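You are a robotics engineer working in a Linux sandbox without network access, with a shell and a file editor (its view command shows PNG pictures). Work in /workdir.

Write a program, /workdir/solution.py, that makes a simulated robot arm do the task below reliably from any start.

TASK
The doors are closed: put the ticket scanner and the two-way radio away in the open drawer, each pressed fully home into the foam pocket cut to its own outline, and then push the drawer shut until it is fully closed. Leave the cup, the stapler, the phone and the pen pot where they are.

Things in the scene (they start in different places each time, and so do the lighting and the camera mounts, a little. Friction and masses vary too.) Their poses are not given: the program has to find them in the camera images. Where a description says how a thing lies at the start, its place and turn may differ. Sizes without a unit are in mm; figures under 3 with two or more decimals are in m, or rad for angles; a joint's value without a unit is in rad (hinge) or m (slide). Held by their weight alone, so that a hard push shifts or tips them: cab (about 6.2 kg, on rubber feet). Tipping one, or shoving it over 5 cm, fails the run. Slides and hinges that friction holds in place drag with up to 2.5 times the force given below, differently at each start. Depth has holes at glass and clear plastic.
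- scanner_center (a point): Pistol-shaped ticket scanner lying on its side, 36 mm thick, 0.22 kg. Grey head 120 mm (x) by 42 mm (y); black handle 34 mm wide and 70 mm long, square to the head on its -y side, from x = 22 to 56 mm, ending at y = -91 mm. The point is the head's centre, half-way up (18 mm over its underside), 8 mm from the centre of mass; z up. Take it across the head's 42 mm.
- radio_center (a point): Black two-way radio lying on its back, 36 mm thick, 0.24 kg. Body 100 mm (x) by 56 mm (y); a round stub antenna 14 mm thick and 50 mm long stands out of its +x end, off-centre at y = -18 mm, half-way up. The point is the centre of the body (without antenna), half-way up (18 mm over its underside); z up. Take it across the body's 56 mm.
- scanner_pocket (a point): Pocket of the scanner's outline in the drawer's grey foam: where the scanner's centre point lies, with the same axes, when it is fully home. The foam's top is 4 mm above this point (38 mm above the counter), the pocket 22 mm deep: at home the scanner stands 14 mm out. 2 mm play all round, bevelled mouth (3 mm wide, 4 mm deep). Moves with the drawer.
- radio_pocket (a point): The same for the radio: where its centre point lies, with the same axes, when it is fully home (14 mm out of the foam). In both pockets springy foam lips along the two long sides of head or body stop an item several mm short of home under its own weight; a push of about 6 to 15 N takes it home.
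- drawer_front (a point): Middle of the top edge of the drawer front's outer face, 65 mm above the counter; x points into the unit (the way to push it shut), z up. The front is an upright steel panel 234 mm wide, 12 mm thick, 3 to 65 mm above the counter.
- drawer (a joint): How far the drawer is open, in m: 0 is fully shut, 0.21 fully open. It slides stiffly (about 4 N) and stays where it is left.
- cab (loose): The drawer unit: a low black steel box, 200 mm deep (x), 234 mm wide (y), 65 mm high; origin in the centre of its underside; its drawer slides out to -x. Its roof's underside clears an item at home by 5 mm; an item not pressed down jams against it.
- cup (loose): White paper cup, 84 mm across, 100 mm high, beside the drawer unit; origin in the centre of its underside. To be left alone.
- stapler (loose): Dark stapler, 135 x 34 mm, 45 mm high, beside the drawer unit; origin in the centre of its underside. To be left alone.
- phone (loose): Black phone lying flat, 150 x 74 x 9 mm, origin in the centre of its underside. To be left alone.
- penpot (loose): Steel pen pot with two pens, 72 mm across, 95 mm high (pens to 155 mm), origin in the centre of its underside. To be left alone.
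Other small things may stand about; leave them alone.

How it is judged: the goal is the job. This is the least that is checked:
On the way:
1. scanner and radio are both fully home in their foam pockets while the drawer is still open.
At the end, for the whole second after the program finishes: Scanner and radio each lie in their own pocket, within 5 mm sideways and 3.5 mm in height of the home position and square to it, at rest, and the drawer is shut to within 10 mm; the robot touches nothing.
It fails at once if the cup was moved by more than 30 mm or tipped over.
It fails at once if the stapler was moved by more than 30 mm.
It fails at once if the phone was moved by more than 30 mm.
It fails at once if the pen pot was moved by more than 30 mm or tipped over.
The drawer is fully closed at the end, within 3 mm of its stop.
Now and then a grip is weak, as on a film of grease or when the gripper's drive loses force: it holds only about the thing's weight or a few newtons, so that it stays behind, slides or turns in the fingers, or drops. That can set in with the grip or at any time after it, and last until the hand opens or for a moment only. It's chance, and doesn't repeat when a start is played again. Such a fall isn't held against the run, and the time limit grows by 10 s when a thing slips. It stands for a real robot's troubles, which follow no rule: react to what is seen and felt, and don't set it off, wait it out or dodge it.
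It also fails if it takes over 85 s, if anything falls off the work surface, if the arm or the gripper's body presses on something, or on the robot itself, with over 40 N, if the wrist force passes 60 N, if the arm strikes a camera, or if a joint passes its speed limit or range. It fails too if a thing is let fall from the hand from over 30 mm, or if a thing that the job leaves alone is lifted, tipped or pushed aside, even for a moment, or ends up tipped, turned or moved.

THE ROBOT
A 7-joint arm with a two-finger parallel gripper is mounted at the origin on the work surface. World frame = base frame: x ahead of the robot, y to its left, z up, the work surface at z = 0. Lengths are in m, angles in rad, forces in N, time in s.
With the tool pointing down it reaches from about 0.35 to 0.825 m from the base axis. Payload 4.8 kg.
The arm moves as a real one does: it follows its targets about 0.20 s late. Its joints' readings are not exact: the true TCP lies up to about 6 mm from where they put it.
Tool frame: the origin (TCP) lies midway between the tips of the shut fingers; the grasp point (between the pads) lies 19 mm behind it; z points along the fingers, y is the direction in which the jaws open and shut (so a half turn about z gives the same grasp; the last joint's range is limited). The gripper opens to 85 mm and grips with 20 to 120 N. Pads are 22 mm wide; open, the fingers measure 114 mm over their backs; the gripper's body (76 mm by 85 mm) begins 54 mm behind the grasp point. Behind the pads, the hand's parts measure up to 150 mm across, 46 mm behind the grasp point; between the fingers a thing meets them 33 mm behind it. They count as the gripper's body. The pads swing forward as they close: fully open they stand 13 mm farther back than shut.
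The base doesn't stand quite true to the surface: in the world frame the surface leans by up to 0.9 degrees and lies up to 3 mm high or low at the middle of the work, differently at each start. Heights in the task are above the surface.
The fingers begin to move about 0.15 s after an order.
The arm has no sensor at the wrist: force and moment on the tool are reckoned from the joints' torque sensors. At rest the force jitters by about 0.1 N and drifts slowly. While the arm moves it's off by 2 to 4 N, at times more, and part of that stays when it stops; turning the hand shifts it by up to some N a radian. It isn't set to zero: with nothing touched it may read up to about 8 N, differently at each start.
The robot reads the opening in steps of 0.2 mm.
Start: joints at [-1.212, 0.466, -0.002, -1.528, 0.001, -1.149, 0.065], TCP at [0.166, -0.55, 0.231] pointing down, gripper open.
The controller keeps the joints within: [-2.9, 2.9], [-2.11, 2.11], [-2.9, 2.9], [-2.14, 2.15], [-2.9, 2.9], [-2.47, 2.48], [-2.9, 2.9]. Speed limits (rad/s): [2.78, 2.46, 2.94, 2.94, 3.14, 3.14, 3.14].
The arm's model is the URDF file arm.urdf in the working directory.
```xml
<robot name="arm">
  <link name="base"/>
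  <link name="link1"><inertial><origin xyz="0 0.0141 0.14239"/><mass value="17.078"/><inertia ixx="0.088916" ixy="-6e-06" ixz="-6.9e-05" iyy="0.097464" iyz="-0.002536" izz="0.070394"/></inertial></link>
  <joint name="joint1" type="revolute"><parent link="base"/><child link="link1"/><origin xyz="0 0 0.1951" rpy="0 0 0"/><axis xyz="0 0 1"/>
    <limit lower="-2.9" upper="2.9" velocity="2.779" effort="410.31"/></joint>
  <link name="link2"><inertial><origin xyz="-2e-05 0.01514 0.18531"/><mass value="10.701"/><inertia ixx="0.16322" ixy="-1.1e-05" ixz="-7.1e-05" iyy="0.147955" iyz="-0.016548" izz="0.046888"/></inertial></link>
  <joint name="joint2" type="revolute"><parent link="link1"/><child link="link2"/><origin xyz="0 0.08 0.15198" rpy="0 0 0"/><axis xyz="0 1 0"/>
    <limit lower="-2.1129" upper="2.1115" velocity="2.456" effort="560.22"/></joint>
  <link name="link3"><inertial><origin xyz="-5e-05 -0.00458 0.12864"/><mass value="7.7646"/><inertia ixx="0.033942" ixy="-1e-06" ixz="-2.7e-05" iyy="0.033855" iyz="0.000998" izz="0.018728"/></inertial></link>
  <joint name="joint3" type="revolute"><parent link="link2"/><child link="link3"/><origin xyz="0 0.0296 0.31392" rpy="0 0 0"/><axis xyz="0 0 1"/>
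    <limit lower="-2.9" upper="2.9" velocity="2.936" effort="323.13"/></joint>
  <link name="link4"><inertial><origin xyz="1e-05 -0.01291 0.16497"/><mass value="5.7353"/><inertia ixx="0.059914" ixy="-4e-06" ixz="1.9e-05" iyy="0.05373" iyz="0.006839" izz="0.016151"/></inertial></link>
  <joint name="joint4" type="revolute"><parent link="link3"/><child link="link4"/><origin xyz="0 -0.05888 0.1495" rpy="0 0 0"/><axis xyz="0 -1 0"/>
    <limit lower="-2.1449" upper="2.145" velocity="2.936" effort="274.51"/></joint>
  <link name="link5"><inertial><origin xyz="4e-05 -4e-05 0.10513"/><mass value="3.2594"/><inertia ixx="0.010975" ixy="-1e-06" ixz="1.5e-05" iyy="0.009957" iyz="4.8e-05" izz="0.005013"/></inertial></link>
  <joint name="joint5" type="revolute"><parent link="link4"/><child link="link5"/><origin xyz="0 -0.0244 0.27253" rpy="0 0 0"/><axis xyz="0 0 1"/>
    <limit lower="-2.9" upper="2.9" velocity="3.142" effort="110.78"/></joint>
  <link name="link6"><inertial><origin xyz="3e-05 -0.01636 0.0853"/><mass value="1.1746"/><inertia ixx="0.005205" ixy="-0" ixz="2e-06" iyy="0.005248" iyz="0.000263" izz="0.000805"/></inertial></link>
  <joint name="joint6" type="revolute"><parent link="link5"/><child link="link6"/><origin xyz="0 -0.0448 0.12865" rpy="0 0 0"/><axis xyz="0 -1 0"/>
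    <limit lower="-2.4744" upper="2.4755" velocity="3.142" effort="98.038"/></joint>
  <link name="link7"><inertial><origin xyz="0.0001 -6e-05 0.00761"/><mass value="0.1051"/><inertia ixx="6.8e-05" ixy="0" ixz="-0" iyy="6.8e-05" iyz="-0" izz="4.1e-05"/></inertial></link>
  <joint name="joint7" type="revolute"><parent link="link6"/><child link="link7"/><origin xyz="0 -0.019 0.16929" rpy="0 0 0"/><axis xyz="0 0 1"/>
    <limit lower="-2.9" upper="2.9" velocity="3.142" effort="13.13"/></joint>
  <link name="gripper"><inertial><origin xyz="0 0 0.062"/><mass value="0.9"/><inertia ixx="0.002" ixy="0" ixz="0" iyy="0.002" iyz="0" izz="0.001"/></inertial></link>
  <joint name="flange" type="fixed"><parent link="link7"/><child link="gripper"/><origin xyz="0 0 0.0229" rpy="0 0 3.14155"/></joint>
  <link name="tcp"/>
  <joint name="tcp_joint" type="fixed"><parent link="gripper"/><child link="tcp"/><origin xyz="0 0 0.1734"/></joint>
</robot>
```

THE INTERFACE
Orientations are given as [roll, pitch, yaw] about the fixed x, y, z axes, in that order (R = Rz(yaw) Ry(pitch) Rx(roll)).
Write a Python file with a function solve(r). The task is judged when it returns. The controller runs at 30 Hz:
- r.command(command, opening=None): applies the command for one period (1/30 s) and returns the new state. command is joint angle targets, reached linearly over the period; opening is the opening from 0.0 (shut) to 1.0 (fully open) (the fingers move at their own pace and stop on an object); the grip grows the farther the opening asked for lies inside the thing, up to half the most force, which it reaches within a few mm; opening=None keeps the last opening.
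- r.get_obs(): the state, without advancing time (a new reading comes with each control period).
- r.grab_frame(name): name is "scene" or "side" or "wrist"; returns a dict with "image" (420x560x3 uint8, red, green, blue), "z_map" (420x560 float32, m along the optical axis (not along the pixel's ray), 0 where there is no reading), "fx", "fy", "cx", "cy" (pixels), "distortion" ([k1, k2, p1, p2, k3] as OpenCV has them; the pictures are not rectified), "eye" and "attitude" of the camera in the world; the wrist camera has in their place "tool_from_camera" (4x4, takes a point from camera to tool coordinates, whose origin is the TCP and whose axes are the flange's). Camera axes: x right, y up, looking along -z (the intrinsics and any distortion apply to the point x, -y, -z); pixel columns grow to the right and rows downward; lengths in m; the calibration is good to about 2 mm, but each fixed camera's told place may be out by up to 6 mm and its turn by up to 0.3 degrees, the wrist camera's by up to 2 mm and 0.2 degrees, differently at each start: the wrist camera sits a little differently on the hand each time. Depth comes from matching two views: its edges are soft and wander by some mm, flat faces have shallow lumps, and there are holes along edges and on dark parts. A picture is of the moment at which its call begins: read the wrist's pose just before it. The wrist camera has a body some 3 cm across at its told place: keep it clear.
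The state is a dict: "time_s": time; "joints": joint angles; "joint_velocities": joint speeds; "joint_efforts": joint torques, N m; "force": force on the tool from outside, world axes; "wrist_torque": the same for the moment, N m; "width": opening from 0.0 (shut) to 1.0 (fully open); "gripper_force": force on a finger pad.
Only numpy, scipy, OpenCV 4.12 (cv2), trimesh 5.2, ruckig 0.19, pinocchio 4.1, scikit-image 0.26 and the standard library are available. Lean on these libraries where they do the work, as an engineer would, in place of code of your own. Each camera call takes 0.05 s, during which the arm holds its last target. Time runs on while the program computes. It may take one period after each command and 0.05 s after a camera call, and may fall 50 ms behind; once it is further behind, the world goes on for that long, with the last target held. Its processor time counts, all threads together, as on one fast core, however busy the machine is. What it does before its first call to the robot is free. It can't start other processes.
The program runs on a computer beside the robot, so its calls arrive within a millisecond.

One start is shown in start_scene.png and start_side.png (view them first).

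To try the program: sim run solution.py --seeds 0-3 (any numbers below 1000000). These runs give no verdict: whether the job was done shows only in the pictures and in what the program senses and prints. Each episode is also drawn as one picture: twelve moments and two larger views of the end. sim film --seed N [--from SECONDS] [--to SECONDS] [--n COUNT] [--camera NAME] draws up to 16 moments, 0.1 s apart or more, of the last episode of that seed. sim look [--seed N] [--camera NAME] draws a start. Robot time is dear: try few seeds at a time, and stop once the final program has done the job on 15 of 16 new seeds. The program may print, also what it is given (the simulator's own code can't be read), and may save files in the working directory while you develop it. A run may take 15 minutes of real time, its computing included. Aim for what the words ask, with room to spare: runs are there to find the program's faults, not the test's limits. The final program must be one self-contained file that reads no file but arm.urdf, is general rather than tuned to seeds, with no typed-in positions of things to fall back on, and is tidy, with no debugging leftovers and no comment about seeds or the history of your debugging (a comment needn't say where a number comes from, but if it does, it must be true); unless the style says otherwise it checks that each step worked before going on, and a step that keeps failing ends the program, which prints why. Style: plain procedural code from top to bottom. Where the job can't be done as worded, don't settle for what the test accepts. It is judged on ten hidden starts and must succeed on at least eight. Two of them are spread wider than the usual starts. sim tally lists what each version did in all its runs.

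View /workdir/start_scene.png

View /workdir/start_side.png

```bash
cd /workdir; ls -la; sim --help; nproc; python -V
```

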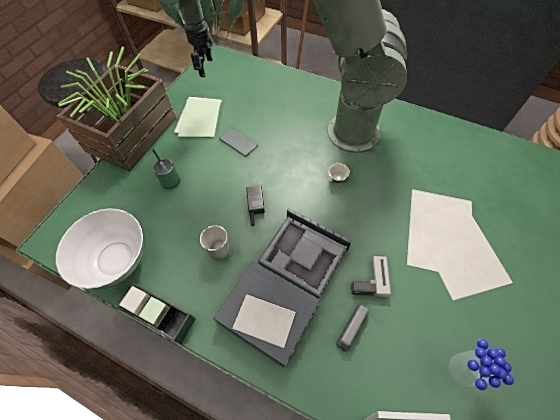

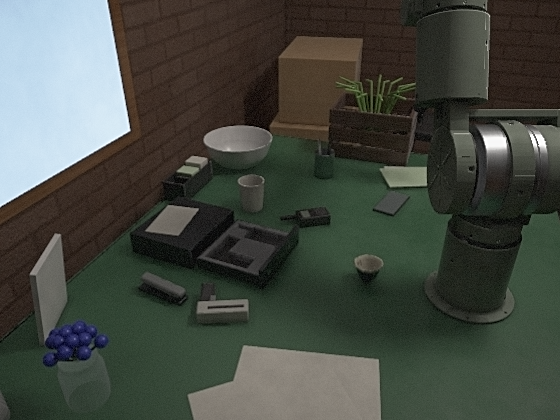

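```text
total 712
drwxr-xr-x  3 agent agent   4096 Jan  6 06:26 .
drwxr-xr-x 23 root  root    4096 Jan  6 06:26 ..
-rw-r--r--  1 agent agent   3493 Jan  1  1970 arm.urdf
drwxr-xr-x  2 agent agent   4096 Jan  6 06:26 pics
-rw-r--r--  1 agent agent 354428 Jan  1  1970 start_scene.png
-rw-r--r--  1 agent agent 352957 Jan  1  1970 start_side.png
usage: sim [-h] {run,look,film,tally} ...

positional arguments:
  {run,look,film,tally}

options:
  -h, --help            show this help message and exit
4
Python 3.13.15
```

```bash
cd /workdir; for c in run look film tally; do sim $c --help; done; ls pics; for s in 1 2 3 4 5 6; do sim look --seed $s --camera scene; done; ls pics
```

```text
usage: sim run [-h] [--seeds SEEDS] [--film] program

positional arguments:
  program

options:
  -h, --help     show this help message and exit
  --seeds SEEDS
  --film
usage: sim look [-h] [--seed SEED] [--camera CAMERA]

options:
  -h, --help       show this help message and exit
  --seed SEED
  --camera CAMERA
usage: sim film [-h] [--seed SEED] [--from START] [--to STOP] [--n N]
                [--camera CAMERA]

options:
  -h, --help       show this help message and exit
  --seed SEED
  --from START
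  --to STOP
  --n N
  --camera CAMERA
usage: sim tally [-h] [program]

positional arguments:
  program

options:
  -h, --help  show this help message and exit
picture: /workdir/pics/look_1.png
picture: /workdir/pics/look_2.png
picture: /workdir/pics/look_3.png
picture: /workdir/pics/look_4.png
picture: /workdir/pics/look_5.png
picture: /workdir/pics/look_6.png
look_1.png
look_2.png
look_3.png
look_4.png
look_5.png
look_6.png
```

```bash
cd /workdir; python -c "
import cv2,numpy as np
im=[cv2.imread(f'pics/look_{i}.png') for i in range(1,7)]
print(im[0].shape)
cv2.imwrite('m.png',np.vstack([np.hstack(im[:3]),np.hstack(im[3:])]))"
```

View /workdir/m.png

```text
(420, 560, 3)
```

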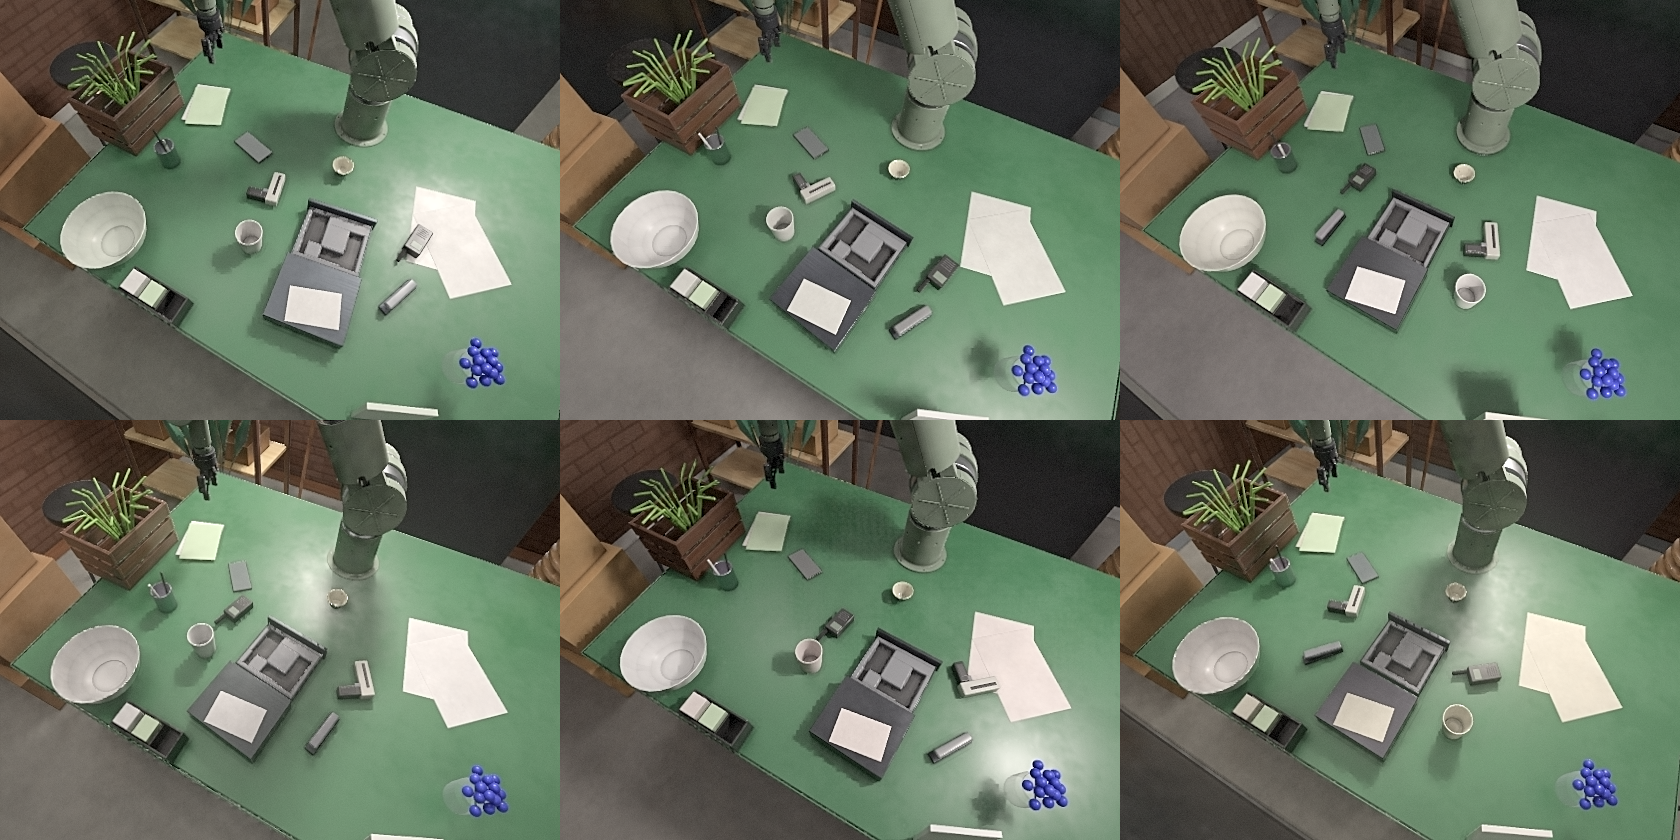

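```bash
cd /workdir; mkdir -p d; cat > ex0.py <<'E'
import pickle,numpy as np,time
def solve(r):
    o=r.get_obs(); print(o)
    F={n:r.grab_frame(n) for n in ('scene','side','wrist')}
    for n,f in F.items(): print(n,{k:v for k,v in f.items() if k not in('image','z_map')})
    pickle.dump((o,F),open('d/start_%d.pkl'%(time.time()*1000),'wb'))
E
sim run ex0.py --seeds 1; ls d pics
```

```text
seed 1: ran (1.45 s)
  peaks (forces smoothed over 0.04 s; joint_speed as a share of its limit): {'wrist_N': 0.03, 'joint_speed': 0.0}
  printed:
    {'time_s': 0.0, 'joints': array([-1.21161127e+00,  4.66217649e-01, -1.53424238e-03, -1.52819410e+00,
            8.61353653e-04, -1.14869633e+00,  6.45976726e-02]), 'joint_velocities': array([-2.02886670e-03, -6.83462667e-05,  2.83600786e-03,  2.28019113e-03,
            1.41965197e-03,  1.77635805e-03,  1.19205469e-03]), 'joint_efforts': array([ 1.59262451e+00, -9.64712183e+01, -3.73323685e+00,  2.65671259e+01,
           -8.89049507e-01, -5.53862425e-01, -3.10139545e-02]), 'force': array([-0.44329226, -2.99345133, -0.60373171]), 'wrist_torque': array([-0.02475014,  0.00281567, -0.03295623]), 'gripper_force': 0.0, 'width': 0.9993442622950818}
    scene {'fx': 330.3284405866356, 'fy': 330.3284405866356, 'cx': 280.529423751889, 'cy': 205.87291561417112, 'distortion': array([-0.02997402,  0.        ,  0.        ,  0.        ,  0.        ]), 'eye': array([0.98348183, 0.1747332 , 1.00733093]), 'attitude': array([0.51416424, 0.00454367, 2.07406364])}
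    side {'fx': 484.08603519073733, 'fy': 484.08603519073733, 'cx': 285.1328101033511, 'cy': 215.81530437211038, 'distortion': array([0.00660218, 0.        , 0.        , 0.        , 0.        ]), 'eye': array([0.15971108, 1.05268727, 0.78789471]), 'attitude': array([ 1.02966336, -0.01022072, -2.85882435])}
    wrist {'fx': 420.5205961911281, 'fy': 420.5205961911281, 'cx': 280.29791184868463, 'cy': 207.51970528604065, 'distortion': array([-0.12287749,  0.        ,  0.        ,  0.        ,  0.        ]), 'tool_from_camera': array([[-2.95437773e-04,  9.65073753e-01,  2.61978173e-01,
             6.58766754e-02],
           [ 9.99999936e-01,  2.31979433e-04,  2.73154405e-04,
            -3.12414031e-03],
           [ 2.02840599e-04,  2.61978237e-01, -9.65073760e-01,
            -1.42219984e-01],
           [ 0.00000000e+00,  0.00000000e+00,  0.00000000e+00,
             1.00000000e+00]])}
1 run
d:
start_1799216863540.pkl

pics:
look_1.png
look_2.png
look_3.png
look_4.png
look_5.png
look_6.png
```

```bash
cd /workdir; cat > lib.py <<'E'
import numpy as np, cv2, pinocchio as pin, pickle
from scipy.spatial.transform import Rotation as Rot
M=pin.buildModelFromUrdf('arm.urdf'); D=M.createData(); TCP=M.getFrameId('tcp')
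def fk(q):
    pin.framesForwardKinematics(M,D,np.asarray(q)); return D.oMf[TCP].homogeneous.copy()
def campose(f,q=None):
    if 'eye' in f:
        T=np.eye(4);T[:3,:3]=Rot.from_euler('xyz',f['attitude']).as_matrix();T[:3,3]=f['eye'];return T
    return fk(q)@f['tool_from_camera']
def cloud(f,T):
    K=np.array([[f['fx'],0,f['cx']],[0,f['fy'],f['cy']],[0,0,1]])
    u,v=np.meshgrid(np.arange(560.),np.arange(420.))
    n=cv2.undistortPoints(np.stack([u,v],-1).reshape(-1,1,2),K,f['distortion']).reshape(420,560,2)
    z=f['z_map']
    P=np.stack([n[...,0]*z,-n[...,1]*z,-z],-1)@T[:3,:3].T+T[:3,3]
    P[z<=0]=np.nan
    return P
def col(h,lo,hi):
    c=cv2.applyColorMap(np.uint8(np.clip(np.nan_to_num((h-lo)/(hi-lo)),0,1)*255),cv2.COLORMAP_TURBO); c[np.isnan(h)]=255; return c
E
python -c "
from lib import *
import glob
o,F=pickle.load(open(glob.glob('d/start*')[0],'rb'))
print(fk(o['joints']))
rows=[]
for n,f in F.items():
    P=cloud(f,campose(f,o['joints']))
    rows.append(np.vstack([f['image'][...,::-1],col(P[...,2],-.01,.08)]))
cv2.imwrite('m.png',np.hstack(rows))
"
```

View /workdir/m.png

```text
[[ 2.88734900e-01 -9.57408984e-01 -4.40518036e-04  1.65874949e-01]
 [-9.57407883e-01 -2.88735236e-01  1.45251989e-03 -5.50048343e-01]
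 [-1.51784867e-03  2.36225453e-06 -9.99998848e-01  2.30594775e-01]
 [ 0.00000000e+00  0.00000000e+00  0.00000000e+00  1.00000000e+00]]
```

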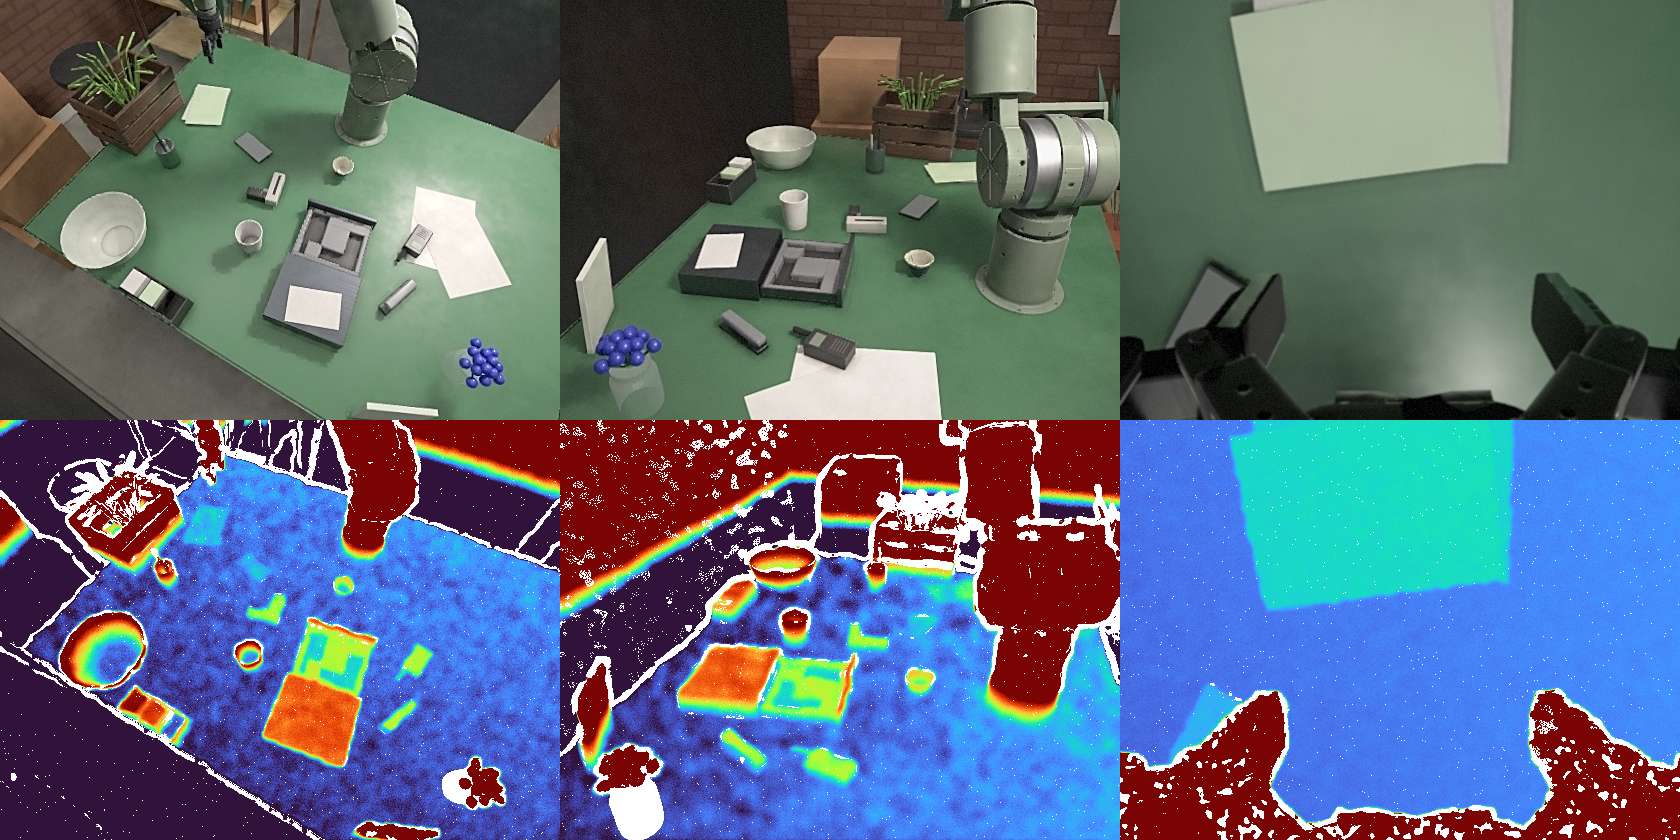

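```bash
cd /workdir; cat >> lib.py <<'E'
def ortho(P,img,x0,x1,y0,y1,res):
    from scipy import ndimage as nd
    ok=np.isfinite(P[...,2]); p=P[ok]; c=img[ok]
    i=((x1-p[:,0])/res).astype(int); j=((y1-p[:,1])/res).astype(int)
    H,W=int((x1-x0)/res),int((y1-y0)/res)
    m=(i>=0)&(i<H)&(j>=0)&(j<W)&(p[:,2]<.2); o=np.argsort(p[m,2])
    h=np.full((H,W),np.nan); C=np.zeros((H,W,3),np.uint8)
    h[i[m][o],j[m][o]]=p[m,2][o]; C[i[m][o],j[m][o]]=c[m][o]
    d,ix=nd.distance_transform_edt(np.isnan(h),return_indices=True)
    h=h[tuple(ix)];C=C[tuple(ix)];h[d>2]=np.nan
    return h,C
E
python -c "
from lib import *
import glob
o,F=pickle.load(open(glob.glob('d/start*')[0],'rb'))
rows=[]
for n in ('scene','side'):
    f=F[n]
    P=cloud(f,campose(f))
    h,C=ortho(P,f['image'],0.1,1.0,-.7,.7,.002)
    rows.append(np.vstack([C[...,::-1],col(h,-.01,.08)]))
cv2.imwrite('m.png',np.hstack(rows))
"
```

View /workdir/m.png

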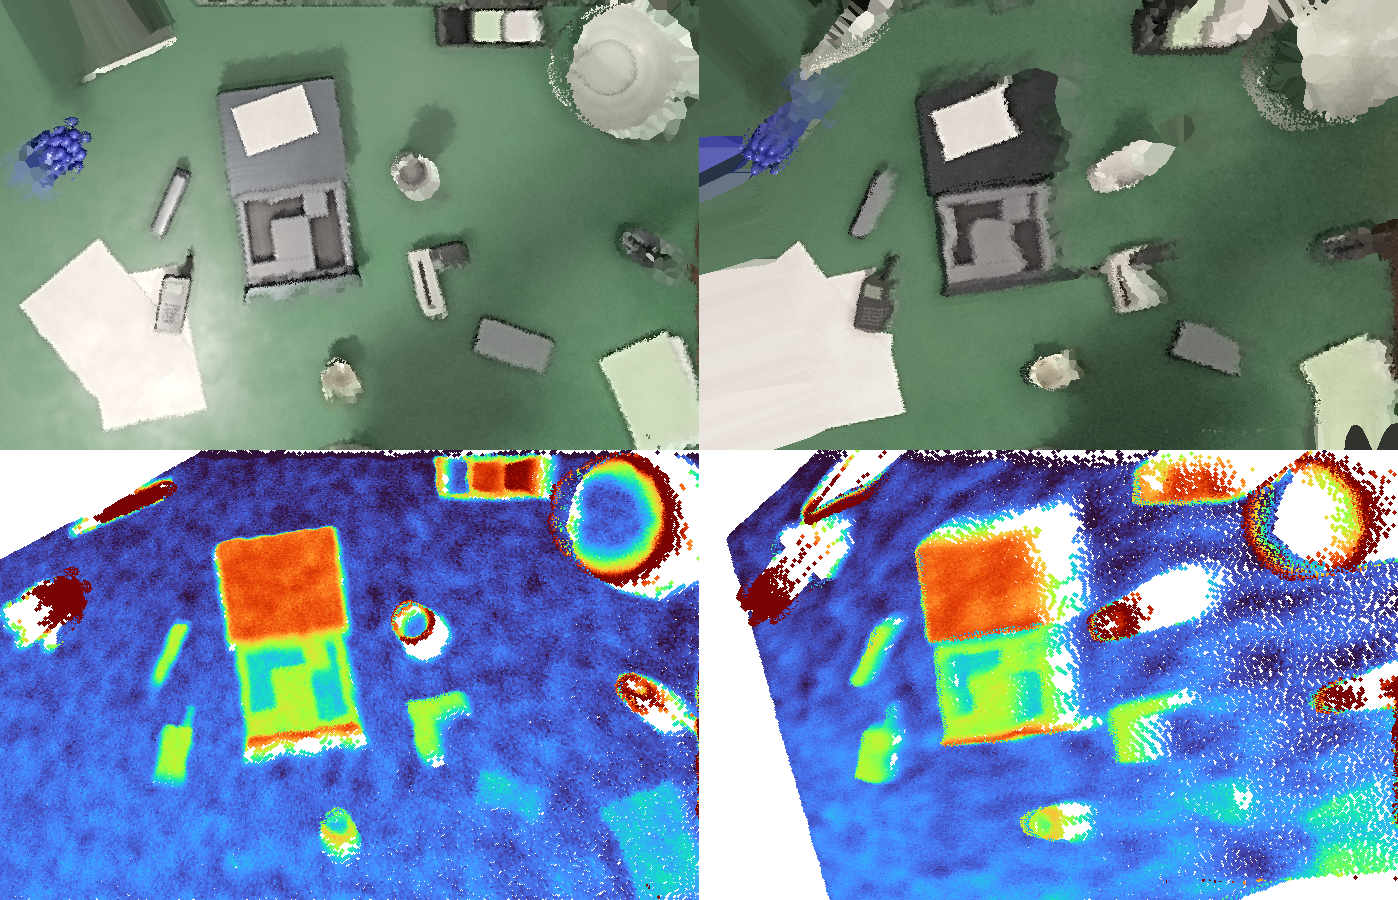

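```bash
cd /workdir; cat > ex1.py <<'E'
import pickle,time,sys
sys.path.insert(0,'/workdir')
import numpy as np, cv2, pinocchio as pin
from scipy.spatial.transform import Rotation as Rot
from scipy import ndimage as nd
exec(open('lib.py').read())
def ik(T,q):
    q=q.copy()
    for _ in range(30):
        C=fk(q); e=np.r_[T[:3,3]-C[:3,3],pin.log3(T[:3,:3]@C[:3,:3].T)]
        if np.abs(e).max()<1e-6:break
        J=pin.computeFrameJacobian(M,D,q,TCP,pin.LOCAL_WORLD_ALIGNED)[:,[0,1,3,4,5,6]]
        q[[0,1,3,4,5,6]]+=np.linalg.solve(J.T@J+1e-6*np.eye(6),J.T@e)
    return q
def down(p,yaw):
    T=np.eye(4);T[:3,:3]=Rot.from_euler('xyz',[np.pi,0,yaw]).as_matrix();T[:3,3]=p;return T
def hmap(f):
    P=cloud(f,campose(f)); p=P[np.isfinite(P[...,2])]
    s=p[(p[:,0]>.2)&(p[:,0]<.85)&(abs(p[:,1])<.5)&(abs(p[:,2])<.025)]
    A=np.c_[s[:,:2],np.ones(len(s))]; k=np.ones(len(s),bool)
    for t in (.01,.006,.004,.004):
        c=np.linalg.lstsq(A[k],s[k,2],rcond=None)[0]; k=abs(A@c-s[:,2])<t
    p[:,2]-=np.c_[p[:,:2],np.ones(len(p))]@c
    res=.004;o=np.array([.15,-.6]);sh=(225,300)
    ij=np.round((p[:,:2]-o)/res).astype(int);m=(ij>=0).all(1)&(ij<sh).all(1)&(p[:,2]<.2)
    h=np.full(sh,-1.);np.maximum.at(h,tuple(ij[m].T),p[m,2])
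    d,ix=nd.distance_transform_edt(h<-.5,return_indices=True);h=h[tuple(ix)];h[d>1.5]=0
    return h,o,res,c
def find(h,o,res,boxes,margin,R):
    n=int(R/res);g=np.arange(-n,n+1)*res;X,Y=np.meshgrid(g,g,indexing='ij');best=[]
    h=np.float32(np.clip(h,0,.09))
    for a in np.radians(np.arange(-180,180,5)):
        x=np.cos(a)*X+np.sin(a)*Y;y=-np.sin(a)*X+np.cos(a)*Y
        t=np.zeros_like(X);w=np.zeros_like(X)
        for x0,x1,y0,y1,z in boxes:
            t[(x>x0)&(x<x1)&(y>y0)&(y<y1)]=z;w[(x>x0-margin)&(x<x1+margin)&(y>y0-margin)&(y<y1+margin)]=1
        e=(cv2.filter2D(h*h,-1,np.float32(w))-2*cv2.filter2D(h,-1,np.float32(t))+(t*t).sum())/(t*t).sum()
        i=np.unravel_index(e.argmin(),e.shape);best.append((e[i],*(o+np.array(i)*res),a))
    return min(best)
SC=[(-.06,.06,-.021,.021,.036),(.022,.056,-.091,-.021,.036)]
RA=[(-.05,.05,-.028,.028,.036),(.05,.1,-.025,-.011,.025)]
CAB=[(-.1,.1,-.117,.117,.065),(-.3,-.1,-.11,.11,.033),(-.315,-.303,-.117,.117,.065)]
def solve(r):
    o=r.get_obs(); q=o['joints'].copy(); st={'q':q,'p':fk(q)[:3,3],'yaw':q[0]-q[6]}
    f=r.grab_frame('scene'); out={'scene':f,'side':r.grab_frame('side'),'views':[]}
    t=time.process_time()
    h,og,res,c=hmap(f)
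    sc,ra,cab=find(h,og,res,SC,.016,.13),find(h,og,res,RA,.016,.13),find(h,og,res,CAB,.02,.36)
    print(c,np.round([sc,ra,cab],3),time.process_time()-t)
    out['det']=sc,ra,cab
    def move(p,yaw,T):
        p0,y0=st['p'],st['yaw'];n=int(T*30)
        for i in range(1,n+1):
            s=i/n;s=s**3*(10-15*s+6*s*s)
            st['q']=ik(down(p0+s*(np.array(p)-p0),y0+s*(yaw-y0)),st['q']);r.command(st['q'])
        st['p'],st['yaw']=np.array(p),yaw
        for i in range(14): r.command(st['q'])
    def view(name,xy,z,yaw,T):
        p=np.r_[np.array(xy)-.02*np.array([np.cos(yaw),np.sin(yaw)]),z]
        move(p,yaw,T); o=r.get_obs(); out['views'].append((name,o,r.grab_frame('wrist')))
    a=cab[3];dc=np.array(cab[1:3])-.2*np.array([np.cos(a),np.sin(a)])
    view('d0',dc,.22,a,2.5)
    view('d1',dc,.14,a,1)
    view('d2',dc,.14,a+np.pi/2,1.6)
    for n,it in(('s',sc),('r',ra)):
        yw=(it[3]-a+np.pi/2)%np.pi-np.pi/2+a
        view(n,it[1:3],.14,yw,2)
    pickle.dump(out,open('d/ex1_%d.pkl'%(time.time()*1000),'wb'))
E
sim run ex1.py --seeds 1-3; python -c "
from lib import *
import glob
for k,fn in enumerate(sorted(glob.glob('d/ex1*'))):
  out=pickle.load(open(fn,'rb'))
  rows=[]
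  for n,o,f in out['views']:
    if n in('d0','d2'):continue
    P=cloud(f,campose(f,o['joints']))
    rows.append(np.vstack([f['image'][...,::-1],col(P[...,2],-.01,.08)]))
  cv2.imwrite(f'm{k}.png',np.hstack(rows))
"
```

View /workdir/m0.png

View /workdir/m1.png

View /workdir/m2.png

```text
seed 1: ran (14.93 s, 1.85 s of it while the program computed)
  peaks (forces smoothed over 0.04 s; joint_speed as a share of its limit): {'wrist_N': 0.91, 'joint_speed': 0.58}
  printed:
    [-0.01294702  0.00068553  0.00640839] [[ 0.167  0.442 -0.148  0.262]
     [ 0.137  0.398  0.352 -0.175]
     [ 0.093  0.73   0.14   0.175]] 1.771046017
seed 2: ran (14.88 s, 1.8 s of it while the program computed)
  peaks (forces smoothed over 0.04 s; joint_speed as a share of its limit): {'wrist_N': 0.92, 'joint_speed': 0.58}
  printed:
    [-0.00104795  0.01407046  0.00429905] [[ 0.215  0.45  -0.188 -0.524]
     [ 0.122  0.514  0.304 -0.262]
     [ 0.094  0.77   0.024 -0.087]] 1.7517518449999998
seed 3: ran (14.9 s, 1.82 s of it while the program computed)
  peaks (forces smoothed over 0.04 s; joint_speed as a share of its limit): {'wrist_N': 0.89, 'joint_speed': 0.58}
  printed:
    [ 0.01344058  0.00237344 -0.00837244] [[ 0.166  0.434  0.208  0.436]
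     [ 0.17   0.43  -0.3   -0.087]
     [ 0.105  0.746 -0.04   0.   ]] 1.760571343
seed 1 drawn, picture: /workdir/pics/film_4_1.png
seed 2 drawn, picture: /workdir/pics/film_4_2.png
seed 3 drawn, picture: /workdir/pics/film_4_3.png
3 run
```

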